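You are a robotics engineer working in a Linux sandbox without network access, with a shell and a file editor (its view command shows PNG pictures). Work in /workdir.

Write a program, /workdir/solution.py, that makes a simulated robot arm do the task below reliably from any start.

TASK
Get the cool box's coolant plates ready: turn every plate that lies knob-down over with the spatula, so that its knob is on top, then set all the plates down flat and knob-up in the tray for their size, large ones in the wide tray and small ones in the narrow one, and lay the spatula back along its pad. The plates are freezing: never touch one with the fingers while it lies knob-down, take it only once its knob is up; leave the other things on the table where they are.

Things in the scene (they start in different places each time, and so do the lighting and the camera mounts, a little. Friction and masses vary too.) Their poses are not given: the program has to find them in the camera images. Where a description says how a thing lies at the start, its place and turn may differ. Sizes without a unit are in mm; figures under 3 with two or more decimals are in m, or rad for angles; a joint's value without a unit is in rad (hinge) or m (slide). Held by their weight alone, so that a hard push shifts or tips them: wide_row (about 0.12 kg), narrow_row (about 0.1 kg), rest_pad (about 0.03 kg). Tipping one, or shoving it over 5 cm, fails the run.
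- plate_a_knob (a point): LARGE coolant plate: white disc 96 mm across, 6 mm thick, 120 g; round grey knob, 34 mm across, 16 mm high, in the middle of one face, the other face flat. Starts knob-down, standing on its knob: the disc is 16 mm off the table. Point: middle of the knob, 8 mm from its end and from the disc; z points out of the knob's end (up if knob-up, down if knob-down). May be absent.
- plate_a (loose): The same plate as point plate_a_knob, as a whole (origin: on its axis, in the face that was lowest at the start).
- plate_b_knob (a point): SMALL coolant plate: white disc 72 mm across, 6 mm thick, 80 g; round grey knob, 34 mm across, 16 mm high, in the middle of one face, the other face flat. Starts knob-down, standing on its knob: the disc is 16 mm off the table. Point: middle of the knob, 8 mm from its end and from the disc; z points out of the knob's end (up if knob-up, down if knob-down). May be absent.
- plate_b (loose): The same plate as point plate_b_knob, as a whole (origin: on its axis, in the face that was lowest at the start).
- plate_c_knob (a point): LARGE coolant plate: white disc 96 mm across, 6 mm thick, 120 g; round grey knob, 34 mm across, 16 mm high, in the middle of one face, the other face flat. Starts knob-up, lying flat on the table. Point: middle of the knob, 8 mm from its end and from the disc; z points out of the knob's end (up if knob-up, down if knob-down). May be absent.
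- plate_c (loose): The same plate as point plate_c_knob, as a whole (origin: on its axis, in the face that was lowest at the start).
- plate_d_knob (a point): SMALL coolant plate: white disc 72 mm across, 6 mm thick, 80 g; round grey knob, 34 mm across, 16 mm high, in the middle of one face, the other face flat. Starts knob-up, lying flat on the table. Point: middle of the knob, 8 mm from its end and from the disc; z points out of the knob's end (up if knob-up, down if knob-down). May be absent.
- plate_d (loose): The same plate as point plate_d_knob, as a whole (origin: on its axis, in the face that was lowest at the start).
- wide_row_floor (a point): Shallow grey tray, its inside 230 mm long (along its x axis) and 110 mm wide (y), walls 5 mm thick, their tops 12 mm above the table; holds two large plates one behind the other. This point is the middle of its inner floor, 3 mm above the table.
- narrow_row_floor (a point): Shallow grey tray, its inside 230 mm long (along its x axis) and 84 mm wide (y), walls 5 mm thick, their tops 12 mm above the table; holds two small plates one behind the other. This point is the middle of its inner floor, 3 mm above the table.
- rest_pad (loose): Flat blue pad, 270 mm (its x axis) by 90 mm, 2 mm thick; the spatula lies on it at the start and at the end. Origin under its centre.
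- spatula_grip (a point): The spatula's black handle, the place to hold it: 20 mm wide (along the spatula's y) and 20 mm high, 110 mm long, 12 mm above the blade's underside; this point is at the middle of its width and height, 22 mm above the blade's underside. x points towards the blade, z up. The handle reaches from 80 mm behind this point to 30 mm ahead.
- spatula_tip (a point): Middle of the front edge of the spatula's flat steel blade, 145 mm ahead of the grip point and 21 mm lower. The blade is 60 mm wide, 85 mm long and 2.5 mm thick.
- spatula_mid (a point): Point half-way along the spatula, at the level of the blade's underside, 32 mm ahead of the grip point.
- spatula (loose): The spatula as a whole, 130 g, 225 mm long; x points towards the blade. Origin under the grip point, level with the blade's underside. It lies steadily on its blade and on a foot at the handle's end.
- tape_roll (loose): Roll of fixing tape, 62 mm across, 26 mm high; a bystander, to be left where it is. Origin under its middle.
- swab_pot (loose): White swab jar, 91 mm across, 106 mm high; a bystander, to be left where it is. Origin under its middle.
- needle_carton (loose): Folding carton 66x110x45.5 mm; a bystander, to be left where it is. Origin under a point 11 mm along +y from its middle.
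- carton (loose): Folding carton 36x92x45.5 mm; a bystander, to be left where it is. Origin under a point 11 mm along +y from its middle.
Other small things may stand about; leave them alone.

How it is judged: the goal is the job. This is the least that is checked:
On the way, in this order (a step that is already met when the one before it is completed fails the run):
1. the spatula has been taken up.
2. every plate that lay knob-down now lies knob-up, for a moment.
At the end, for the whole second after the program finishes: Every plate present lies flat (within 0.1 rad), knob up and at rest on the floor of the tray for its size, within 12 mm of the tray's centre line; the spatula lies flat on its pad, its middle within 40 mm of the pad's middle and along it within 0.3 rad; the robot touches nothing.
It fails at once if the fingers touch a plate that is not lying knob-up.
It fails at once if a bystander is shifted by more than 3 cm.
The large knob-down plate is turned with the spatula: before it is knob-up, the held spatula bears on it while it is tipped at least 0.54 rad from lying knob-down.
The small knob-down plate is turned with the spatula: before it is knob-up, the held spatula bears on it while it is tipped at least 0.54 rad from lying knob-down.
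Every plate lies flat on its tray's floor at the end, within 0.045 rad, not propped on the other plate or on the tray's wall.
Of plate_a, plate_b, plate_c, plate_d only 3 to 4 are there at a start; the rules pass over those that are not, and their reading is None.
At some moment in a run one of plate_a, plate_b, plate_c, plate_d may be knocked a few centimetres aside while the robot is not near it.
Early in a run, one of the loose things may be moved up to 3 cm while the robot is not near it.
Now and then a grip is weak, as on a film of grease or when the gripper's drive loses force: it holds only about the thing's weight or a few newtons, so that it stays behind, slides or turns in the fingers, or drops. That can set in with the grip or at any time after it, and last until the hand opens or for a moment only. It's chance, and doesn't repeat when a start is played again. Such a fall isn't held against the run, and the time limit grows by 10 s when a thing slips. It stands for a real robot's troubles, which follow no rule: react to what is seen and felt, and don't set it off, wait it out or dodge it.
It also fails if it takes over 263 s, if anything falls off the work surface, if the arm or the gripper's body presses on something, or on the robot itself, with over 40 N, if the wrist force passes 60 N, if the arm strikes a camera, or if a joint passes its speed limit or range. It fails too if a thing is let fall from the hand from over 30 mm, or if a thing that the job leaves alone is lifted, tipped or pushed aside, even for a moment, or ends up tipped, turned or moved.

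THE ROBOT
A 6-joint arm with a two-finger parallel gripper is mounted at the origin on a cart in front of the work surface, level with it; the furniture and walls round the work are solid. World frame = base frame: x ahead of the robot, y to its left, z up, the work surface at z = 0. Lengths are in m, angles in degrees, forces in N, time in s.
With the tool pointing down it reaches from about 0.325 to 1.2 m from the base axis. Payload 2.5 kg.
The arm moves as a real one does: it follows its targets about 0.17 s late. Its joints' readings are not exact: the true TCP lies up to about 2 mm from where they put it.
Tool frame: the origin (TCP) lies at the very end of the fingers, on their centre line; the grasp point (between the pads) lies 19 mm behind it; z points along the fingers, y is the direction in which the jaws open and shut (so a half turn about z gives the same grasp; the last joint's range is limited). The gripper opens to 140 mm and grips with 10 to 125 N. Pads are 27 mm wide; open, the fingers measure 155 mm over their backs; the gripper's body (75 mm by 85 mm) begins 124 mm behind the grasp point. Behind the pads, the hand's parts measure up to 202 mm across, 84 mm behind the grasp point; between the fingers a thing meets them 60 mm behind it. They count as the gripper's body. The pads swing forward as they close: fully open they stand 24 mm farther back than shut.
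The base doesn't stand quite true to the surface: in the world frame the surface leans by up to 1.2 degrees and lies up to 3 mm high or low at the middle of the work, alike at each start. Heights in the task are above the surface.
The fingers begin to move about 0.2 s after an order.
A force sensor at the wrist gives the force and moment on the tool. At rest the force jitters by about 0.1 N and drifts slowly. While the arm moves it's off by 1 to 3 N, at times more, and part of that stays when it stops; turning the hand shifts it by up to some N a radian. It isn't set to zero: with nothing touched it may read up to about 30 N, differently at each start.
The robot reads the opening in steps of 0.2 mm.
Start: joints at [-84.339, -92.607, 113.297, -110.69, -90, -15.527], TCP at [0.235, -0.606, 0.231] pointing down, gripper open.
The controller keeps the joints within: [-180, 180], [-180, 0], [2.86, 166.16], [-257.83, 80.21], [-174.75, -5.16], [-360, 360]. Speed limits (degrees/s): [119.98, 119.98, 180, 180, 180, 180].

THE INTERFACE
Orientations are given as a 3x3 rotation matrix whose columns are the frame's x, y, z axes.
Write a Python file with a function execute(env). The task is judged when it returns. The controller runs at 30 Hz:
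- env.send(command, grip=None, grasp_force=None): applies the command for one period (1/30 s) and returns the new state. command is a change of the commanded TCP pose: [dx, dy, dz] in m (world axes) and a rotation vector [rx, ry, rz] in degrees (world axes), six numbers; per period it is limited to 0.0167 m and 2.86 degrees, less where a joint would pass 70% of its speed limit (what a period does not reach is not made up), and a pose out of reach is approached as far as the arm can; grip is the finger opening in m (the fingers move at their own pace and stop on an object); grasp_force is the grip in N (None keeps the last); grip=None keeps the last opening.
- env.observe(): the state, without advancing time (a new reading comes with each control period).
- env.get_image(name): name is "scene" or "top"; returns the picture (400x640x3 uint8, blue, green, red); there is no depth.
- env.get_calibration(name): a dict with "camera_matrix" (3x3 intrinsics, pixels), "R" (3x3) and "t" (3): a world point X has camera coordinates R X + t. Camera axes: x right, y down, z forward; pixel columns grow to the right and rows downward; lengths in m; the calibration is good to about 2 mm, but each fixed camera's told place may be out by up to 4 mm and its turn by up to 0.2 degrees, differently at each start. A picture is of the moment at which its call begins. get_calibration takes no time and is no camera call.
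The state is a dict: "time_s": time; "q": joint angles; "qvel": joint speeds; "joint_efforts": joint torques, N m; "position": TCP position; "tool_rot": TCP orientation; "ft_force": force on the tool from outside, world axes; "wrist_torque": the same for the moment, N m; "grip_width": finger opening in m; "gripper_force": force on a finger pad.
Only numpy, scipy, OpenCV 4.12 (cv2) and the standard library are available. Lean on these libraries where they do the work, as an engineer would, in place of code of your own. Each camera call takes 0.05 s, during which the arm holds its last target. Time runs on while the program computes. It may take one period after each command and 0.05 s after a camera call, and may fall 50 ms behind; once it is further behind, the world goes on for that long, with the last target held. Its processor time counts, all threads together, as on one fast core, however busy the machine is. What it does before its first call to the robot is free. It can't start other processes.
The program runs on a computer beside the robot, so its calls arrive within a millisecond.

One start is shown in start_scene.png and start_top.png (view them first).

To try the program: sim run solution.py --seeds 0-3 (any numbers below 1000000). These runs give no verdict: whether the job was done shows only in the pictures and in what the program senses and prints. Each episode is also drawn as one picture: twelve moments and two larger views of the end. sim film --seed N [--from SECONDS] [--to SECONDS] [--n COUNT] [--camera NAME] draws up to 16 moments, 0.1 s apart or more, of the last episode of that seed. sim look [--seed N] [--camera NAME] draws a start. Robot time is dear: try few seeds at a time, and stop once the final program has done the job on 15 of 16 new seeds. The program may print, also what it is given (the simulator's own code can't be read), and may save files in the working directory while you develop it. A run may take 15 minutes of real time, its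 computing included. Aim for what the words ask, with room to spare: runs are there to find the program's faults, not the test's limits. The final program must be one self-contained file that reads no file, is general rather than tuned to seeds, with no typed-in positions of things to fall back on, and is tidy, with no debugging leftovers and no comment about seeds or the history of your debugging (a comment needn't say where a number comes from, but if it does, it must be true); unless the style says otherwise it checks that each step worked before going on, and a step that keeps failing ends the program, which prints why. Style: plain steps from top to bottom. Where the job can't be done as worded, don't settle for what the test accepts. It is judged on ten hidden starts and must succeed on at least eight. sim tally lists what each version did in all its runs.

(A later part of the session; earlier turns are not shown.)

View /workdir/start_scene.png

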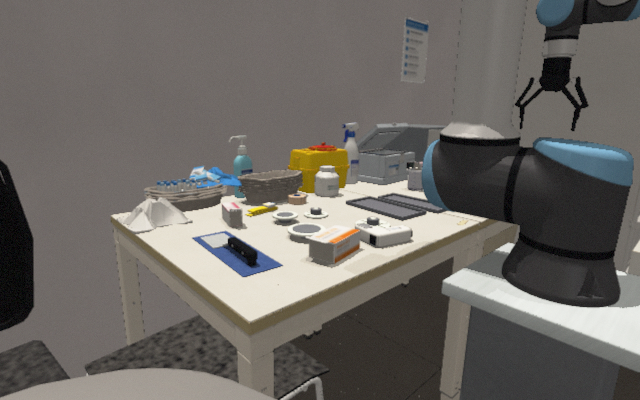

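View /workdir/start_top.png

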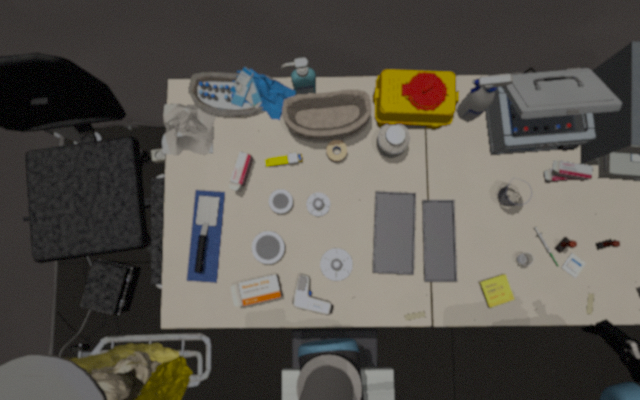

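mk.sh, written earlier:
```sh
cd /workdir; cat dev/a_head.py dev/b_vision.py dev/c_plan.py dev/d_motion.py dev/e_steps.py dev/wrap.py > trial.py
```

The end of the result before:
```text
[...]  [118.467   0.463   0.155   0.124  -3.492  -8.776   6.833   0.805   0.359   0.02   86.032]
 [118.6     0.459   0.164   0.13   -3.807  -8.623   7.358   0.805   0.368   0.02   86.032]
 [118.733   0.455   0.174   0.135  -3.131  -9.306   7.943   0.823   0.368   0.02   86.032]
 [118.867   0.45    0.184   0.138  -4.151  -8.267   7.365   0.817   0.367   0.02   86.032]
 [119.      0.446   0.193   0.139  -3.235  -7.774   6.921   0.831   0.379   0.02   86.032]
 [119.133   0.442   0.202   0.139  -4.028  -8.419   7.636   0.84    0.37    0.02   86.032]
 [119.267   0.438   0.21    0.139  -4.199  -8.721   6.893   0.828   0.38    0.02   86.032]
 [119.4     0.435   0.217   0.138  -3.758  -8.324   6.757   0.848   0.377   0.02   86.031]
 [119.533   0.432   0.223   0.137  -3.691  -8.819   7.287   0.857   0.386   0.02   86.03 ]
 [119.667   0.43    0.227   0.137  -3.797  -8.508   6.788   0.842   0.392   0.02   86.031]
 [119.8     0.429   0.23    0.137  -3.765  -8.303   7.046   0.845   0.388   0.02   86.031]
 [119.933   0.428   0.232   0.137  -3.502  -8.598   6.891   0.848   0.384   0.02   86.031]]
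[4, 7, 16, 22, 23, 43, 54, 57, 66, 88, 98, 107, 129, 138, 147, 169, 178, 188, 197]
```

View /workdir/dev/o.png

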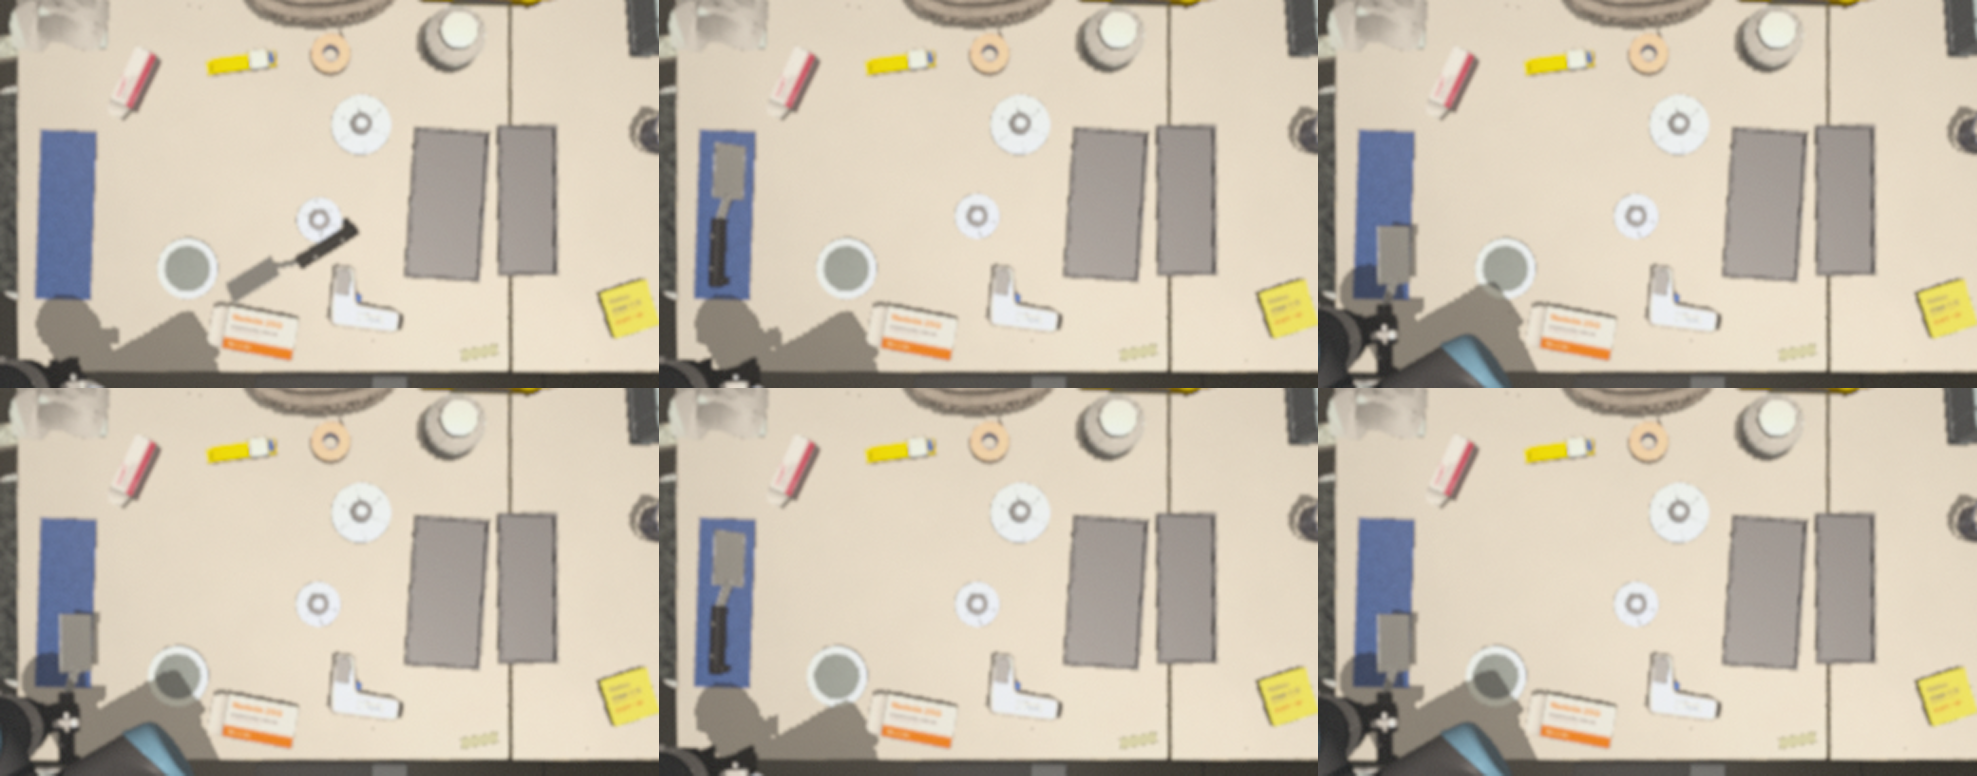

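```bash
cd /workdir; cat > dev/r2.py <<'E'
exec(open('dev/r.py').read())
exec(open('dev/t.py').read().split("class Env")[1].split("np.set_")[0].join(["class Env",""]))
def m(v):
    p=find_spatula(v)
    o=[refine(lambda q:v.match(BLADE,q,BLUENESS,.3),p)]
    return round(v.match(BLADE,p,BLUENESS,.3),2),round(v.match_any(BLADE,p,.3),2),round(v.match(HANDLE,p,BRIGHTEST,.3),2),round(o[0][0],2)
V=views(978114494); print([m(V[i][1]) for i in(3,5,7,10,13,18)])
for n in(880051544,694863951,793025961): print(m(views(n)[3][1]))
R=np.array([m(View(Env(pickle.load(open(f'dev/start{s}.pkl','rb'))),3)) for s in range(36)]); print(np.sort(R,0)[:5])
E
python3 dev/r2.py; python3 - <<'E'
import pickle,numpy as np,glob
for f in glob.glob('/workdir/dev/r[0-9]*.pkl'):
    try: s=pickle.load(open(f,'rb'))['s']
    except Exception: continue
    w=s[(s[:,11]>75)&(s[:,3]>.06),10]; print(f[-14:],np.unique(np.round(w*1000,0)))
E
```

```text
[(np.float64(-0.03), np.float32(0.6), np.float64(0.92), np.float64(0.01)), (np.float64(0.45), np.float32(0.48), np.float64(0.88), np.float64(0.51)), (np.float64(0.44), np.float32(0.48), np.float64(0.88), np.float64(0.51)), (np.float64(0.45), np.float32(0.48), np.float64(0.87), np.float64(0.51)), (np.float64(0.46), np.float32(0.49), np.float64(0.87), np.float64(0.52)), (np.float64(0.46), np.float32(0.48), np.float64(0.86), np.float64(0.51))]
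(np.float64(-0.11), np.float32(0.37), np.float64(0.9), np.float64(0.01))
(np.float64(-0.15), np.float32(0.52), np.float64(0.92), np.float64(0.02))
(np.float64(-0.17), np.float32(0.3), np.float64(0.9), np.float64(0.01))
[[0.2  0.68 0.59 0.36]
 [0.43 0.72 0.77 0.43]
 [0.51 0.79 0.79 0.53]
 [0.51 0.84 0.81 0.54]
 [0.58 0.86 0.82 0.58]]
r880051544.pkl [16.]
1850671394.pkl [16.]
2303363775.pkl [16.]
2403762586.pkl [16.]
1472133023.pkl [15.]
1712840938.pkl [16.]
2529928547.pkl [16.]
r694863951.pkl [16.]
2304322565.pkl [16.]
1650764811.pkl [16.]
1846392473.pkl [16.]
1811288938.pkl [16.]
r793025961.pkl [16.]
1817005870.pkl [16.]
r978114494.pkl [16. 17. 20.]
1788849072.pkl [16.]
```

```bash
cd /workdir; python3 - <<'E'
def rep(a,b):
    global s
    assert a in s,a
    s=s.replace(a,b)
s=open('dev/d_motion.py').read()
rep('''        closed = self.set_fingers(0.0, force)
''','''        # The pads swing forward as they close, so close slowly and rise if they press on something.
        self.grip_force = force
        free = self.wait(0.2)
        for opening in np.arange(self.opening, width - 0.004, -0.0012):
            self.opening = max(opening, width + 0.004)
            pressing = self.state["ft_force"][2] - free[2] > 2
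            self.send(self.at_height(self.pose[2] + 0.0003 * pressing))
        closed = self.set_fingers(0.0, force)
''')
open('dev/d_motion.py','w').write(s)
s=open('dev/e_steps.py').read()
rep('''        self.sag = 0.0

''','''        self.sag = 0.0
        if arm.state["grip_width"] > 0.0185 and arm.state["gripper_force"] > 70:
            arm.set_fingers(self.OPENING, 20)
            arm.rise()
            raise Failed("the spatula's handle feels too thick, so it is lying on its side")

''')
rep('''        def tip_at(ahead, z):''','''        def tip_at(ahead, z, pitch=PITCH):''')
rep("z, lane.heading, PITCH)","z, lane.heading, pitch)")
rep('''        # Find the table with the tip, which also shows that the grip is sound.
        arm.travel(tip_at(start, CARRY))
''','''        # Find the table with the tip, which also shows that the grip is sound.
        arm.travel(tip_at(start, CARRY, pitch=0))
        arm.move(tip_at(start, CARRY - 0.010))
''')
rep('''        lower_tip(0.010, speed=0.035, force=2.2)
''','''        lower_tip(0.010, speed=0.035, force=2.2)
        arm.move(tip_at(start, 0.045), tip_at(start, CARRY, pitch=0))
''')
rep('''                print(f"Done:''','''                if scene.view.match_any(BLADE, find_spatula(scene.view), 0.3) < 0.58:
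                    raise Failed("the spatula is on its pad, but does not seem to lie flat")
                print(f"Done:''')
open('dev/e_steps.py','w').write(s)
E
cat > dev/final.sh <<'E'
cd /workdir; cat dev/a_head.py dev/b_vision.py dev/c_plan.py dev/d_motion.py dev/e_steps.py | grep -v '^ *LOG(' > solution.py
E
sh dev/final.sh; sed -n '/- planning/,$p' solution.py; awk 'length>100' solution.py
```

```text
# ---------------------------------------------------------------- planning

def within(pose, length, width):
    """The grid cells inside a rectangle."""
    return np.all(np.abs(local(GRID, pose)) < (length / 2, width / 2), axis=-1)


def distance_to(cells):
    return ndimage.distance_transform_edt(~cells) * CELL


def clutter(view, plates, pad, ignore=False):
    """The grid cells on the outline of anything but the plates and the pad."""
    plan = cv2.GaussianBlur(view.colours(GRID, TRAY_TOP), (0, 0), 0.7)
    slope = np.stack(np.gradient(plan, axis=(0, 1)), axis=-1)
    edges = np.linalg.norm(slope, axis=(2, 3)) > 0.03
    edges &= ~(within(pad, PAD_LENGTH + 0.024, PAD_WIDTH + 0.024) | ignore)
    brighter = GREY @ slope
    for plate in plates:
        # Close beside a plate, an edge that brightens away from it is the end of its shadow.
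        span = distance(GRID, plate.xy)
        outwards = np.sum(brighter * (GRID - plate.xy), axis=-1) > 0.5 * span * distance(brighter, 0)
        edges &= span > plate.size + np.where(outwards, 0.040, 0.010)
    labels, _ = ndimage.label(edges, np.ones((3, 3)))
    return edges & (np.bincount(labels.ravel())[labels] > 25)    # specks are dirt


def tipping_geometry(size):
    """The tilt at which the far rim meets the table, and how far ahead of the axis it does so."""
    return np.arctan2(KNOB_H, size - KNOB_R), KNOB_R + np.hypot(KNOB_H, size - KNOB_R)


def landing_distance(size):
    """How far ahead of its old place a plate comes to lie when it has been turned."""
    return NUDGE + tipping_geometry(size)[1] + DISC + size


def lifting_arc(size):
    """(ahead, height) of the spot the tip lifts, as the plate rolls over its knob and its rim."""
    rim_tilt, rim_ahead = tipping_geometry(size)
    arc = []
    for tilt in np.radians(np.arange(0, 111, 2)):
        if tilt < rim_tilt:
            pivot, arm = KNOB_R, (-LIFT_R[size] - KNOB_R, KNOB_H)
        elif tilt < np.pi / 2:
            pivot, arm = rim_ahead, (-LIFT_R[size] - size, 0)
        else:
            pivot, arm = rim_ahead + DISC, (-LIFT_R[size] - size, -DISC)
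        arc.append(turned(arm, -tilt) + (pivot, 0))
    return np.array(arc)


# A way to turn a plate: the spatula's heading and its offset to the left of the plate's middle.
# Room is the least gap that this leaves to other things.
Lane = namedtuple("Lane", "room plate heading side")


class Lanes:
    """Finds the roomiest way to turn the plates over."""

    HEADING, SIDE = np.array(list(product(np.radians(np.arange(-180, 180, 5)), (0, -0.01, 0.01)))).T
    PLENTY = 0.040

    def __init__(self, cells, pad, trays, refused):
        # The handle passes over small things, but not over those as broad as the jar, nor over
        # what stands at the back of the table.
        regions, _ = ndimage.label(~(cells | ndimage.binary_closing(cells, iterations=2)))
        low = regions == 1 + np.argmax(np.bincount(regions.ravel())[1:])
        for size, tray in trays.items():
            low |= within(tray, TRAY_LENGTH + 0.020, TRAY_WIDTH[size] + 0.020)
        cores = distance_to(np.pad(low, ((0, 40), (0, 0)))) > 0.046
        self.to_bulky = distance_to(cores)[:len(GRID_X)] - 0.046
        self.to_clutter = distance_to(cells)
        self.to_pad = distance_to(within(pad, PAD_LENGTH, PAD_WIDTH))
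        # A central blade is preferred, and so is a lane in which the blade has not met something.
        self.penalty = 0.2 * np.abs(self.SIDE)
        for lane in refused:
            self.penalty += 0.006 * (np.abs(wrapped(self.HEADING - lane.heading)) < 0.1)

    def spots(self, plate, start, stop, left=0.0):
        """Points along every lane, from start to stop ahead of the plate: (point, lane, 2)."""
        ahead = np.linspace(start, stop, 12).reshape(-1, 1, 1)
        forward, leftward = unit(self.HEADING).T, unit(self.HEADING + np.pi / 2).T
        return plate.xy + ahead * forward + np.reshape(left, (-1, 1)) * leftward

    def rooms(self, plate, others):
        def gap(field, xy):
            cells = np.moveaxis((xy - GRID[0, 0]) / CELL, -1, 0)
            return ndimage.map_coordinates(field, cells, order=1, mode="nearest").min(axis=0)

        def blade(length):
            return np.vstack([self.spots(plate, tip - length, -KNOB_R, self.SIDE + y)
                              for y in (-BLADE_WIDTH / 2, 0, BLADE_WIDTH / 2)])

        tip = -plate.size - STAND_OFF
        fall = self.spots(plate, 0.035, landing_distance(plate.size) + 0.005)
        spine = self.spots(plate, tip - 0.060, tip, self.SIDE)
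        neck = self.spots(plate, tip - 0.105, tip - 0.080, self.SIDE)
        handle = self.spots(plate, tip - 0.210, tip - 0.105, self.SIDE)
        hand = self.spots(plate, tip - TIP_X, tip, self.SIDE)[0]
        gaps = [gap(self.to_clutter, fall) - plate.size,
                gap(self.to_clutter, spine) - BLADE_WIDTH / 2,
                gap(self.to_clutter, blade(0.080)),
                gap(self.to_clutter, neck) - 0.010,
                np.maximum(gap(self.to_clutter, handle), 0.020),
                gap(self.to_bulky, handle) - 0.030,
                np.where((hand[:, 0] > NEAREST_X) & (hand[:, 1] < GRID_Y[-1]), 1, -1),
                # Brushing the pad or a plate does less harm than a bystander, hence the allowances.
                gap(self.to_pad, fall) - plate.size + 0.020]
        for other in others:
            top = KNOB_R if other.knob_up else other.size
            gaps += [distance(fall, other.xy).min(axis=0) - plate.size - other.size + 0.012,
                     distance(blade(0.020), other.xy).min(axis=0) - other.size + 0.002,
                     distance(blade(0.070), other.xy).min(axis=0) - top + 0.004]
        gaps = np.minimum(gaps, self.PLENTY)
        return gaps.min(axis=0) + 0.1 * (gaps.mean(axis=0) - self.PLENTY) - self.penalty

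    def choose(self, plates):
        """The turn to do next, leaving room for the one after it."""
        best = Lane(-np.inf, None, 0, 0)
        for plate in (plate for plate in plates if not plate.knob_up):
            others = [other for other in plates if other is not plate]
            rooms = self.rooms(plate, others)
            for k in np.argsort(-rooms)[:45]:
                room = rooms[k]
                if room > best.room and not all(other.knob_up for other in others):
                    lands = plate.xy + landing_distance(plate.size) * unit(self.HEADING[k])
                    room = min(room, self.choose(others + [Plate(lands, plate.size, True)]).room)
                if room > best.room:
                    best = Lane(room, plate, self.HEADING[k], self.SIDE[k])
        return best


# ---------------------------------------------------------------- moving

RATE = 30
CARRY = 0.065    # things are carried with their undersides this high, above the cartons
# Hand poses (x, y, z, heading, pitch) that leave the work area open to the top camera.
ASIDE_LEFT = np.array([0.30, 0.38, 0.15, 0, 0])
ASIDE_RIGHT = np.array([0.35, -0.20, 0.14, -np.pi / 2, 0])
ASIDE_WITH_SPATULA = np.array([0.355, 0.41, 0.08, 0, 0])


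class Mishap(Exception):
    """A grasp missed, or the thing held dropped or shifted: look again and retry."""


class Arm:
    """The hand, commanded in poses (x, y, z, heading, pitch) of the table frame."""

    def __init__(self, env):
        self.env = env
        self.state = env.observe()
        self.sent = self.state["position"], self.state["tool_rot"]
        forward = self.state["tool_rot"][:, 0]
        self.pose = np.array([*self.position, np.arctan2(forward[1], forward[0]), 0])
        self.opening, self.grip_force = self.state["grip_width"], 20
        self.holding = False

    @property
    def position(self):
        return (self.state["position"] - TABLE_T) @ TABLE_R

    @property
    def grip_is_weak(self):
        return self.holding and self.state["gripper_force"] < 0.3 * self.grip_force

    def send(self, pose):
        position = TABLE_R @ pose[:3] + TABLE_T
        rotation = TABLE_R @ Rotation.from_euler("ZYX", [*pose[3:], np.pi]).as_matrix()
        turn = Rotation.from_matrix(rotation @ self.sent[1].T).as_rotvec(degrees=True)
        self.state = self.env.send(np.append(position - self.sent[0], turn),
                                   grip=self.opening, grasp_force=self.grip_force)
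        self.pose, self.sent = np.array(pose), (position, rotation)
        if self.holding and self.state["grip_width"] < 0.006:
            self.holding = False
            raise Mishap("it slipped out of the fingers")

    def wait(self, seconds):
        """Stay still; returns the mean wrist force meanwhile."""
        forces = []
        for _ in range(round(seconds * RATE)):
            self.send(self.pose)
            forces.append(self.state["ft_force"])
        return np.mean(forces, axis=0)

    def move(self, *poses, speed=0.1):
        """Go through poses at a mean speed, starting and stopping gently."""
        path = np.array([self.pose, *poses])
        legs = np.diff(path, axis=0)
        seconds = np.maximum(np.linalg.norm(legs[:, :3], axis=1) / speed,
                             np.linalg.norm(legs[:, 3:], axis=1) / np.radians(50))
        times = np.append(0, np.cumsum(seconds + 1e-6))
        count = int((times[-1] + 0.2) * RATE)
        for phase in np.linspace(0, np.pi, count + 1)[1:]:
            now = times[-1] * (1 - np.cos(phase)) / 2
            self.send([np.interp(now, times, column) for column in path.T])

    def at_height(self, z):
        return np.array([*self.pose[:2], z, *self.pose[3:]])

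    def rise(self, extra=0.0):
        """Go straight up until the fingers, and a spatula sloping down from them, are clear."""
        clear = CARRY + 0.008 + extra + TIP_X * max(np.sin(self.pose[4]), 0)
        if self.pose[2] < clear - 0.002:
            self.move(self.at_height(clear), speed=0.12)

    def travel(self, pose):
        """Rise, cross over, and stop there; then make up any motion the controller left out."""
        self.rise()
        self.move(pose, speed=0.20 if self.holding else 0.27)
        self.wait(0.4)
        if distance(self.position, pose[:3]) > 0.003:
            self.wait(0.3)
            self.sent = self.state["position"], self.state["tool_rot"]
            self.wait(0.5)

    def feel_down(self, lowest, speed=0.007, force=2.5):
        """Lower the hand slowly towards a height; returns its height at contact, or None."""
        self.wait(0.25)
        free = self.wait(0.2)
        for z in np.arange(self.pose[2], lowest - 0.25 * speed, -speed / RATE):
            self.send(self.at_height(max(z, lowest)))
            if self.state["ft_force"][2] - free[2] > force:
                touch = self.position[2]
                self.send(self.at_height(touch + 0.002))
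                self.wait(0.07)
                self.send(self.at_height(touch + 0.0005))
                return touch
        return None

    def set_fingers(self, opening, force):
        """Work the fingers and wait until they stand still; returns their opening."""
        self.opening, self.grip_force, self.holding = opening, force, False
        self.wait(0.4)
        for _ in range(20):
            before = self.state["grip_width"]
            self.wait(0.13)
            if abs(self.state["grip_width"] - before) < 0.0003:
                break
        return self.state["grip_width"]

    def grasp(self, width, force):
        """Close on a thing of a known width, which the soft pads read up to 5 mm short."""
        # The pads swing forward as they close, so close slowly and rise if they press on something.
        self.grip_force = force
        free = self.wait(0.2)
        for opening in np.arange(self.opening, width - 0.004, -0.0012):
            self.opening = max(opening, width + 0.004)
            pressing = self.state["ft_force"][2] - free[2] > 2
            self.send(self.at_height(self.pose[2] + 0.0003 * pressing))
        closed = self.set_fingers(0.0, force)
        if not width - 0.009 < closed < width + 0.005:
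            self.set_fingers(width + 0.020, 20)
            raise Mishap(f"the fingers closed to {closed * 1000:.0f} mm")
        self.holding = True


# ---------------------------------------------------------------- keeping track of the table

MAY_MOVE = 0.035    # early on, a loose thing may be moved this far


class Scene:
    """What was last seen on the table."""

    def __init__(self, arm):
        self.arm = arm
        self.view = View(arm.env)
        self.plates = find_plates(self.view)
        self.count = np.clip(len(self.plates), 3, 4)
        self.pad, self.trays = find_pad(self.view), find_trays(self.view)
        self.steady = True                 # the cells in which an outline may be a real thing's
        self.note_outlines(MAY_MOVE)
        self.camera_error = np.zeros(2)    # where a plate is seen, less where the hand put it
        self.refused = []                  # lanes in which the blade met something

    def note_outlines(self, leeway):
        """An outline seen later, far from all those seen now, can only be the arm's shadow."""
        self.steady &= distance_to(clutter(self.view, self.plates, self.pad)) < leeway

    def look(self, aside):
        """Move aside and find the plates. If the arm's shadow hides one, look from elsewhere too."""
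        if self.arm.holding:
            elsewhere = aside + (-0.02, 0.04, 0.03, 0, 0)
        else:
            elsewhere = ASIDE_RIGHT if aside is ASIDE_LEFT else ASIDE_LEFT
        self.plates = []
        for pose in (aside, elsewhere):
            self.arm.travel(pose)
            self.view = View(self.arm.env)
            seen = find_plates(self.view)
            self.plates = seen if len(seen) >= self.count else distinct(seen + self.plates)
            if len(self.plates) >= self.count:
                self.count = np.clip(len(seen), self.count, 4)
                return

    def compare(self, place, heading):
        """Correct the camera's error along a heading from a plate that the jaws left at a place."""
        for plate in self.plates:
            if plate.knob_up and distance(plate.xy, place) < 0.014:
                self.camera_error += unit(heading) * np.dot(plate.xy - place, unit(heading))

    def knob_up_and_free(self):
        """The plates that the fingers can take without coming near a knob-down one."""
        fingers = box(-0.040, 0.040, 0.028, 0, 0).points
        return [plate for plate in self.plates if plate.knob_up and gap_to_plates(
            placed(fingers, np.append(plate.xy, self.trays[plate.size][2])), self.knob_down()) > 0.012]

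    def knob_down(self):
        return [plate for plate in self.plates if not plate.knob_up]

    def best_lane(self, plates=None):
        x, y, _, heading, _ = self.arm.pose
        spatula = self.arm.holding and within(np.array([x + MID_X, y + 0.02, heading]), 0.30, 0.11)
        cells = clutter(self.view, self.plates, self.pad, ignore=spatula) & self.steady
        lane = Lanes(cells, self.pad, self.trays, self.refused).choose(plates or self.plates)
        return lane

    def room_once_stowed(self):
        free = self.knob_up_and_free()
        return self.best_lane([plate for plate in self.plates
                               if not any(plate is other for other in free)]).room


def gap_to_plates(points, plates):
    return min([distance(points, plate.xy).min() - plate.size for plate in plates], default=1.0)


# ---------------------------------------------------------------- the spatula

class Spatula:
    """Taking, using and laying down the spatula."""

    HOLD_Z = 0.010    # the fingertips' height above the blade's underside
    OPENING = 0.048

    def __init__(self, arm, scene):
        self.arm, self.scene = arm, scene
        self.hold_x = 0.0    # where along the handle it is held
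        self.sag = 0.0       # how much lower than it should the tip may hang

    def hand_pose(self, tip_xy, tip_z, heading, pitch=0.0):
        """The hand's pose that puts the underside of the tip at a place."""
        ahead, up = turned((self.hold_x - TIP_X, self.HOLD_Z), -pitch)
        xy = tip_xy - self.scene.camera_error + ahead * unit(heading)
        return np.array([*xy, tip_z + up, heading, pitch])

    def take(self):
        """Take it up from where the last look showed it."""
        arm, scene = self.arm, self.scene
        arm.opening = self.OPENING
        scene.pad, pose = find_pad(scene.view), find_spatula(scene.view)

        # It balances at the grip point; hold it elsewhere only to keep off a knob-down plate.
        def room(x):
            fingers = box(x - 0.014, x + 0.014, self.OPENING + 0.016, 0, 0).points
            return min(gap_to_plates(placed(fingers, pose), scene.knob_down()), 0.014)

        self.hold_x = max((0.0, 0.015, -0.020, -0.040, -0.060), key=room)
        if room(self.hold_x) < 0.004:
            raise Failed("the spatula's handle lies too near a knob-down plate")
        tip = placed([TIP_X, 0], pose)
        arm.travel(self.hand_pose(tip, CARRY, pose[2]))
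        arm.move(self.hand_pose(tip, 0.028, pose[2]), speed=0.1)
        touch = arm.feel_down(PAD_H + self.HOLD_Z, speed=0.009)
        if touch is not None and touch > 0.024:
            raise Mishap("a finger came down on the spatula's handle")
        arm.grasp(0.020, force=90)
        self.sag = 0.0
        if arm.state["grip_width"] > 0.0185 and arm.state["gripper_force"] > 70:
            arm.set_fingers(self.OPENING, 20)
            arm.rise()
            raise Failed("the spatula's handle feels too thick, so it is lying on its side")

    def turn_over(self, lane):
        """Slide the tip under the disc, lift that side, and follow it over until it topples."""
        arm, plate = self.arm, lane.plate
        start = -plate.size - STAND_OFF

        def tip_at(ahead, z, pitch=PITCH):
            xy = plate.xy + turned((ahead, lane.side), lane.heading)
            return self.hand_pose(xy, z, lane.heading, pitch)

        def lower_tip(z, speed, force):
            """The height at which the tip should have been when it touched, or None."""
            touch = arm.feel_down(tip_at(start, z)[2], speed, force)
            if touch is None:
                return None
            height = touch - tip_at(start, 0)[2]
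            if height > 0.005:
                self.sag = height
                self.scene.refused.append(lane)
                raise Mishap("the blade met something early, or droops in the fingers")
            return height

        # Find the table with the tip, which also shows that the grip is sound.
        arm.travel(tip_at(start, CARRY, pitch=0))
        arm.move(tip_at(start, CARRY - 0.010))
        lower_tip(0.007, speed=0.03, force=2.2)
        table = lower_tip(-0.006, speed=0.006, force=1.2)
        if table is None:
            raise Mishap("the tip did not find the table")

        # Push the knob a little, then draw back to a known distance from it.
        low = table + 0.0025
        arm.move(tip_at(start, low))
        arm.move(tip_at(NUDGE - KNOB_R, low), speed=0.05)
        arm.wait(0.2)
        arm.move(tip_at(NUDGE - LIFT_R[plate.size], low), speed=0.05)

        # Lift along the arc, and go on a little in case the plate has slid.
        arc = lifting_arc(plate.size) + (NUDGE, table - 0.002)
        arm.move(*(tip_at(*spot) for spot in arc), tip_at(*arc[-1] + (0.012, 0)), speed=0.06)
        arm.wait(0.5)

        # Back where it came down, check that the tip does not droop before carrying it off.
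        arm.move(tip_at(start, arc[-1, 1] + 0.005), speed=0.12)
        lower_tip(0.010, speed=0.035, force=2.2)
        arm.move(tip_at(start, 0.045), tip_at(start, CARRY, pitch=0))

    def lay_down(self):
        arm, pad = self.arm, self.scene.pad

        def room(y):
            outline = box(TAIL_X - MID_X, TIP_X - MID_X, BLADE_WIDTH, 0, 0).points + (0, y)
            return min(gap_to_plates(placed(outline, pad), self.scene.plates), 0.012)

        tip = placed([TIP_X - MID_X, max((0.0, 0.012, -0.012), key=room)], pad)
        arm.rise(self.sag)
        arm.travel(self.hand_pose(tip, CARRY + self.sag, pad[2]))
        resting = PAD_H + self.HOLD_Z
        for _ in range(3):
            touch = (arm.feel_down(resting + 0.020, speed=0.03, force=2.2)
                     or arm.feel_down(resting - 0.003, speed=0.008))
            if touch is None or touch < resting + 0.015:
                break
            # The tip droops and has landed first: lean the hand back to level the spatula.
            arm.move(arm.pose - (0, 0, 0, 0, np.arcsin(min((touch - resting) / TIP_X, 0.6))))
        arm.set_fingers(self.OPENING, 20)

    def is_on_pad(self):
        pad = self.scene.pad = find_pad(self.scene.view)
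        pose = find_spatula(self.scene.view)
        along, across = np.abs(local(placed([MID_X, 0], pose), pad))
        return along < 0.022 and across < 0.020 and abs(wrapped(pose[2] - pad[2])) < 0.15


# ---------------------------------------------------------------- the plates and their trays

KNOB_HOLD = 0.0085    # the fingertips' height above a plate's underside


def over_tray(plate, tray, size):
    return np.all(np.abs(local(plate.xy, tray))
                  < np.add((TRAY_LENGTH / 2, TRAY_WIDTH[size] / 2), plate.size))


def is_stowed(plate, tray):
    """Whether a plate lies inside the tray's walls and leaves its other half free."""
    along, across = np.abs(local(plate.xy, tray))
    return (across < TRAY_WIDTH[plate.size] / 2 - plate.size - 0.0005
            and plate.size - 0.006 < along < TRAY_LENGTH / 2 - plate.size - 0.001)


def free_place(plate, plates, tray):
    """The middle of the tray's longest free stretch; in an empty tray, its near half."""
    for other in plates:
        if other is not plate and over_tray(other, tray, plate.size):
            along = local(other.xy, tray)[0]
            return placed([(along - np.sign(along) * (other.size + TRAY_LENGTH / 2)) / 2, 0], tray)
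    return placed([-0.054, 0], tray)


def knob_pose(scene, plate, xy, z):
    """The hand's pose for a plate at xy, with the jaws closing along the plate's tray.

    So they do not shift the plate across the tray, and the camera's error, alike at both ends
    of a carry, cancels in the direction in which the fit is tight.
    """
    return np.array([*(xy - scene.camera_error), z, scene.trays[plate.size][2] - np.pi / 2, 0])


def grasp_knob(arm, scene, plate):
    """Grasp a knob-up plate; returns the hand's height above what the plate lies on."""
    in_a_tray = any(over_tray(plate, tray, size) for size, tray in scene.trays.items())
    floor = TRAY_FLOOR if in_a_tray else 0
    arm.opening = 0.064
    arm.travel(knob_pose(scene, plate, plate.xy, CARRY + KNOB_HOLD))
    arm.move(arm.at_height(floor + PLATE_H + 0.003))
    touch = arm.feel_down(floor + KNOB_HOLD)
    if touch is not None:
        if touch > floor + 0.013:
            raise Mishap("a finger came down on the knob")
        arm.move(arm.at_height(touch + 0.004))
    arm.grasp(2 * KNOB_R, force=40)
    return arm.pose[2] - floor


def carry_to_tray(arm, scene, plate, place):
    """Take a plate by its knob and set it down on the tray's floor."""
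    resting = grasp_knob(arm, scene, plate) + TRAY_FLOOR
    arm.travel(knob_pose(scene, plate, place, CARRY + KNOB_HOLD))
    # If it lands early it is on a wall, so try to either side; failing that, it hangs low in the
    # fingers, and is set down in the middle.
    for across in (0, 0.004, -0.004, 0):
        xy = place + turned((0, across), scene.trays[plate.size][2])
        arm.move(knob_pose(scene, plate, xy, resting + 0.014), speed=0.08)
        touch = arm.feel_down(resting - 0.004, speed=0.006)
        seated = touch is None or touch < resting + 0.005
        if seated:
            break
    arm.set_fingers(0.056, 20)
    if not seated:
        raise Mishap("the plate did not reach the tray's floor")


# ---------------------------------------------------------------- the job

# Room round a turn. Blur makes things look about 6 mm bigger than they are, and shadows more.
TIGHT, VERY_TIGHT, TOO_TIGHT = 0.009, 0.004, -0.015


def stow_plates(arm, scene):
    """Put the knob-up plates in their trays, looking after each at how they all lie."""
    doubtful = None    # where the last mishap was: a plate there is set down again
    scene.look(ASIDE_RIGHT)
    for _ in range(10):
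        scene.trays = find_trays(scene.view)
        waiting = [plate for plate in scene.knob_up_and_free()
                   if not is_stowed(plate, scene.trays[plate.size])
                   or doubtful is not None and distance(plate.xy, doubtful) < 0.03]
        if not waiting:
            return
        plate = min(waiting, key=lambda plate: min(distance(plate.xy, tray[:2])
                                                   for tray in scene.trays.values()))
        tray = scene.trays[plate.size]
        place, doubtful = free_place(plate, scene.plates, tray), None
        try:
            carry_to_tray(arm, scene, plate, place)
        except Mishap as mishap:
            print(f"Carrying a {SIZE_NAME[plate.size]} plate: {mishap}.")
            doubtful = arm.pose[:2]
        scene.look(ASIDE_RIGHT)
        if doubtful is None:
            scene.compare(place, tray[2])
    raise Failed("the plates will not stay in their trays")


def look_closer(arm, scene):
    """For a tight turn: measure the camera's error by centring a knob between the jaws, and
    tell the arm's shadow from real things by looking from both sides."""
    centred = scene.knob_up_and_free()[:1]
    try:
        for plate in centred:
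            grasp_knob(arm, scene, plate)
            arm.set_fingers(0.056, 20)
    except Mishap as mishap:
        print(f"Centring a knob: {mishap}.")
        centred = []
    scene.look(ASIDE_RIGHT)
    for plate in centred:
        scene.compare(plate.xy, scene.trays[plate.size][2])
    scene.note_outlines(0.007)


def turn_plates(arm, scene, spatula):
    """Turn every knob-down plate over, looking after each turn at whether it worked."""
    looked_closer = regrip = False
    expected = np.inf    # how many plates should still be knob-down
    for _ in range(14):
        try:
            if regrip and arm.holding:
                spatula.lay_down()
            regrip = False
            scene.look(ASIDE_WITH_SPATULA if arm.holding else ASIDE_LEFT)
            if not scene.knob_down():
                return
            if len(scene.knob_down()) > expected:
                raise Mishap("the plate did not go over")
            if arm.grip_is_weak:
                raise Mishap("the grip has gone weak")

            lane = scene.best_lane()
            tight = lane.room < (VERY_TIGHT if arm.holding else TIGHT)
            if tight and not looked_closer:
                return_spatula(arm, scene, spatula)
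                look_closer(arm, scene)
                looked_closer = True
            elif lane.room < VERY_TIGHT and scene.room_once_stowed() > lane.room + 0.003:
                print("No safe room to turn a plate: the knob-up ones go to their trays first.")
                return_spatula(arm, scene, spatula)
                stow_plates(arm, scene)
            elif not arm.holding:
                spatula.take()
            elif lane.room < TOO_TIGHT:
                return_spatula(arm, scene, spatula)
                raise Failed("there is no room to turn a plate without touching something else")
            else:
                expected = len(scene.knob_down()) - 1
                spatula.turn_over(lane)
        except Mishap as mishap:
            print(f"Using the spatula: {mishap}.")
            regrip, expected = True, np.inf
    raise Failed("the plates will not turn over")


def return_spatula(arm, scene, spatula):
    """Lay the spatula on its pad and see that it lies there."""
    for _ in range(5):
        try:
            if arm.holding:
                spatula.lay_down()
            scene.look(ASIDE_LEFT)
            if spatula.is_on_pad():
                return
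            spatula.take()
        except Mishap as mishap:
            print(f"Laying the spatula back: {mishap}.")
    raise Failed("the spatula will not lie on its pad")


def execute(env):
    try:
        arm = Arm(env)
        scene = Scene(arm)
        spatula = Spatula(arm, scene)
        scene.look(ASIDE_RIGHT)
        scene.note_outlines(MAY_MOVE)
        for _ in range(3):    # more than once only if a dropped plate lands knob-down
            turn_plates(arm, scene, spatula)
            return_spatula(arm, scene, spatula)
            stow_plates(arm, scene)
            if len(scene.plates) >= scene.count and not scene.knob_down() and spatula.is_on_pad():
                if scene.view.match_any(BLADE, find_spatula(scene.view), 0.3) < 0.58:
                    raise Failed("the spatula is on its pad, but does not seem to lie flat")
                print(f"Done: {len(scene.plates)} plates in their trays, the spatula on its pad.")
                return
        raise Failed("a plate is out of sight or still knob-down, or the spatula is off its pad")
    except Failed as reason:
        print(f"Stopped: {reason}.")
    """The tray for each size of plate. A wall is darker than the table and than the tray's floor."""
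        return sum(view.match_any(circle(size + d, 0, DISC), pose, 0.06) for d in (-0.003, 0, 0.003))
        spot, disc = view.colours(pose[:2] + np.array([0 * KNOB.points, 1.5 * KNOB.points]), PLATE_H)
        outwards = np.sum(brighter * (GRID - plate.xy), axis=-1) > 0.5 * span * distance(brighter, 0)
        """Move aside and find the plates. If the arm's shadow hides one, look from elsewhere too."""
            placed(fingers, np.append(plate.xy, self.trays[plate.size][2])), self.knob_down()) > 0.012]
```

```bash
cd /workdir; python3 - <<'E'
def rep(a,b):
    global s
    assert a in s,a
    s=s.replace(a,b)
def cut(a,b,new):
    global s
    i=s.index(a);j=s.index(b,i); s=s[:i]+new+s[j:]
s=open('dev/c_plan.py').read()
rep("def clutter(",'''def least_gap(distances, xy):
    """The least of a distance map along each line of points, given as (point, line, 2)."""
    cells = np.moveaxis((xy - GRID[0, 0]) / CELL, -1, 0)
    return ndimage.map_coordinates(distances, cells, order=1, mode="nearest").min(axis=0)


def clutter(''')
rep('''        outwards = np.sum(brighter * (GRID - plate.xy), axis=-1) > 0.5 * span * distance(brighter, 0)
''','''        rise = np.sum(brighter * (GRID - plate.xy), axis=-1)
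        outwards = rise > 0.5 * span * np.linalg.norm(brighter, axis=-1)
''')
cut("        def gap(field","        def blade","")
s=s.replace(" gap(self."," least_gap(self.").replace("[gap(self.","[least_gap(self.").replace("(gap(self.","(least_gap(self.")
rep("def tipping_geometry",'''def detour(start, end, radius, cells):
    """The half-way point for carrying a plate, chosen to keep it from passing over other things."""
    vias = (start + end) / 2 + np.outer((0, -0.03, 0.03, -0.06, -0.09, -0.12, -0.15), (1, 0))
    paths = np.vstack([np.linspace(start + 0 * vias, vias, 15), np.linspace(vias, end + 0 * vias, 15)])
    gaps = np.array([least_gap(distance_to_cells, points[None]) for points in paths])
    return vias[np.argmin(np.sum(np.maximum(radius + 0.030 - gaps, 0) ** 2, axis=0))]


def tipping_geometry''')
rep('''    gaps = np.array([least_gap(distance_to_cells, points[None]) for points in paths])
''','''    gaps = least_gap(distance_to(cells), paths[None])
''')
rep('''    paths = np.vstack([np.linspace(start + 0 * vias, vias, 15), np.linspace(vias, end + 0 * vias, 15)])
''','''    paths = np.vstack([np.linspace(start, vias, 15), np.linspace(vias, end, 15)])
''')
rep("    vias = (start + end) / 2 + np.outer((0, -0.03, 0.03, -0.06, -0.09, -0.12, -0.15), (1, 0))\n","    vias = (start + end) / 2 + np.outer((0, -0.03, 0.03, -0.06, 0.06, -0.09, -0.12), (1, 0))\n    vias[:, 0] = np.maximum(vias[:, 0], NEAREST_X)\n")
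open('dev/c_plan.py','w').write(s)

s=open('dev/b_vision.py').read()
rep('''"""The tray for each size of plate. A wall is darker than the table and than the tray's floor."""''','''"""The tray for each size of plate. A wall is darker than the table and the tray's floor."""''')
rep('''        return sum(view.match_any(circle(size + d, 0, DISC), pose, 0.06) for d in (-0.003, 0, 0.003))''','''        return sum(view.match_any(circle(size + d, 0, DISC), pose, 0.06) for d in (-BLUR, 0, BLUR))''')
rep('''        spot, disc = view.colours(pose[:2] + np.array([0 * KNOB.points, 1.5 * KNOB.points]), PLATE_H)''','''        spot, disc = view.colours(pose[:2] + np.multiply.outer((0, 1.5), KNOB.points), PLATE_H)''')
rep("BLUR = 0.003    # how far the dark line of a tray's wall spreads over its floor in the picture","BLUR = 0.003    # how far a dark line, such as a tray's wall, spreads in the picture")
open('dev/b_vision.py','w').write(s)

s=open('dev/d_motion.py').read()
rep("def travel(self, pose):","def travel(self, *poses):")
rep("self.move(pose, speed=0.20","self.move(*poses, speed=0.20")
rep("distance(self.position, pose[:3])","distance(self.position, self.pose[:3])")
rep('''        # The pads swing forward as they close, so close slowly and rise if they press on something.''','''        # The pads swing forward as they close, so close slowly, and rise if they press down.''')
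open('dev/d_motion.py','w').write(s)

s=open('dev/e_steps.py').read()
rep("If the arm's shadow hides one, look from elsewhere too.","If the arm's shadow hides one, try elsewhere too.")
cut("        fingers = box(-0.040","    def knob_down",'''        def gap(plate):
            fingers = box(-0.040, 0.040, 0.028, 0, 0).points
            pose = np.append(plate.xy, self.trays[plate.size][2])
            return gap_to_plates(placed(fingers, pose), self.knob_down())

        return [plate for plate in self.plates if plate.knob_up and gap(plate) > 0.012]

''')
cut("    def best_lane","    def room_once",'''    def outlines(self, ignore=False):
        return clutter(self.view, self.plates, self.pad, ignore) & self.steady

    def bystanders(self):
        """The outlines of things that a plate should not be carried over."""
        trays = [within(tray, TRAY_LENGTH + 0.030, TRAY_WIDTH[size] + 0.030)
                 for size, tray in self.trays.items()]
        # Opening removes thin lines, such as the seam in the table.
        return ndimage.binary_opening(self.outlines(trays[0] | trays[1]), np.ones((2, 2)))

    def best_lane(self, plates=None):
        x, y, _, heading, _ = self.arm.pose
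        spatula = self.arm.holding and within(np.array([x + MID_X, y + 0.02, heading]), 0.30, 0.11)
        lanes = Lanes(self.outlines(spatula), self.pad, self.trays, self.refused)
        return lanes.choose(plates or self.plates)

''')
rep('''        # Opening removes thin lines, such as the seam in the table.
        return ndimage.binary_opening(self.outlines(trays[0] | trays[1]), np.ones((2, 2)))''','''        return self.outlines(trays[0] | trays[1])''')
rep('''    resting = grasp_knob(arm, scene, plate) + TRAY_FLOOR
    arm.travel(knob_pose(scene, plate, place, CARRY + KNOB_HOLD))
''','''    via = detour(plate.xy, place, plate.size, scene.bystanders())
    LOG("via", via - (plate.xy + place) / 2)
    resting = grasp_knob(arm, scene, plate) + TRAY_FLOOR
    arm.travel(*(knob_pose(scene, plate, xy, CARRY + KNOB_HOLD) for xy in (via, place)))

''')
cut("def turn_plates","def return_spatula",'''def turn_one(arm, scene, spatula, lane):
    """Turn a plate with the spatula, and see that it went over."""
    if lane.room < TOO_TIGHT:
        return_spatula(arm, scene, spatula)
        raise Failed("there is no room to turn a plate without touching something else")
    if arm.grip_is_weak:
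        raise Mishap("the grip has gone weak")
    before = len(scene.knob_down())
    spatula.turn_over(lane)
    scene.look(ASIDE_WITH_SPATULA)
    if len(scene.knob_down()) >= before:
        raise Mishap("the plate did not go over")


def turn_plates(arm, scene, spatula):
    """Turn every knob-down plate over. After a mishap the spatula is gripped afresh."""
    looked_closer = False
    for _ in range(14):
        try:
            scene.look(ASIDE_WITH_SPATULA if arm.holding else ASIDE_LEFT)
            if not scene.knob_down():
                return
            lane = scene.best_lane()
            LOG("lane", round(lane.room * 1000), lane.plate.xy, np.degrees(lane.heading), lane.side, lane.plate.xy + landing_distance(lane.plate.size) * unit(lane.heading))
            if lane.room < (VERY_TIGHT if arm.holding else TIGHT) and not looked_closer:
                return_spatula(arm, scene, spatula)
                look_closer(arm, scene)
                looked_closer = True
            elif lane.room < VERY_TIGHT and scene.room_once_stowed() > lane.room + 0.003:
                print("No safe room to turn a plate: the knob-up ones go to their trays first.")
                return_spatula(arm, scene, spatula)
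                stow_plates(arm, scene)
            elif not arm.holding:
                spatula.take()
            else:
                turn_one(arm, scene, spatula, lane)
        except Mishap as mishap:
            print(f"Using the spatula: {mishap}.")
            if arm.holding:
                return_spatula(arm, scene, spatula)
    raise Failed("the plates will not turn over")


''')
open('dev/e_steps.py','w').write(s)
E
sh dev/mk.sh; cat > dev/t5.py <<'E'
exec(open('dev/t.py').read().split("if __name__")[0]); exec(open('dev/c_plan.py').read())
T=[]
for s in (6,21,26,9,30,4):
    v=View(Env(pickle.load(open(f'dev/start{s}.pkl','rb'))),3)
    pl=find_plates(v);pad=find_pad(v);tr=find_trays(v)
    m=[within(t,TRAY_LENGTH+.03,TRAY_WIDTH[k]+.03) for k,t in tr.items()]; c=clutter(v,pl,pad,m[0]|m[1])
    im=np.clip(np.exp(v.colours(GRID,.012)[...,:3]),0,255).astype('u1');im[c]=(0,0,160);im=cv2.resize(im,None,fx=2,fy=2,interpolation=0)
    px=lambda xy:((xy-GRID[0,0])/CELL*2)[::-1].astype('i4')
    for st in([.69,.08],[.43,.1]):
      for k in tr:
        e=placed([.054,0],tr[k]); st=np.array(st); cv2.polylines(im,[np.array([px(st),px(detour(st,e,k,c)),px(e)])],0,(255,0,0),2)
    T.append(im[::-1,::-1])
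cv2.imwrite('dev/o.png',np.vstack([np.hstack(T[i:i+3]) for i in(0,3)]))
E
python3 dev/t5.py; sim tally
```

View /workdir/dev/o.png

```text
version 1, probe.py: 8 runs, on seeds 0-7; peak wrist force 0 N, highest fall 0 mm, largest shift of a thing to be left alone 0 mm
version 2, probe.py: 1 runs, on seeds 0; peak wrist force 46 N, highest fall 0 mm, largest shift of a thing to be left alone 0 mm
version 3, probe2.py: 28 runs, on seeds 8-35; peak wrist force 0 N, highest fall 0 mm, largest shift of a thing to be left alone 0 mm
version 4, trial.py: 1 runs, on seeds 4; peak wrist force 17 N, highest fall 15 mm, largest shift of a thing to be left alone 0 mm
version 5, trial.py: 4 runs, on seeds 20-23; peak wrist force 15 N, highest fall 19 mm, largest shift of a thing to be left alone 57 mm
version 6, trial.py: 4 runs, on seeds 7,11,21,23; peak wrist force 20 N, highest fall 20 mm, largest shift of a thing to be left alone 73 mm
version 7, trial.py: 4 runs, on seeds 7,11,26,33; peak wrist force 19 N, highest fall 20 mm, largest shift of a thing to be left alone 0 mm
version 8, trial.py: 4 runs, on seeds 2,14,19,29; peak wrist force 44 N, highest fall 51 mm, largest shift of a thing to be left alone 0 mm
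The program as it stands hasn't run.
```

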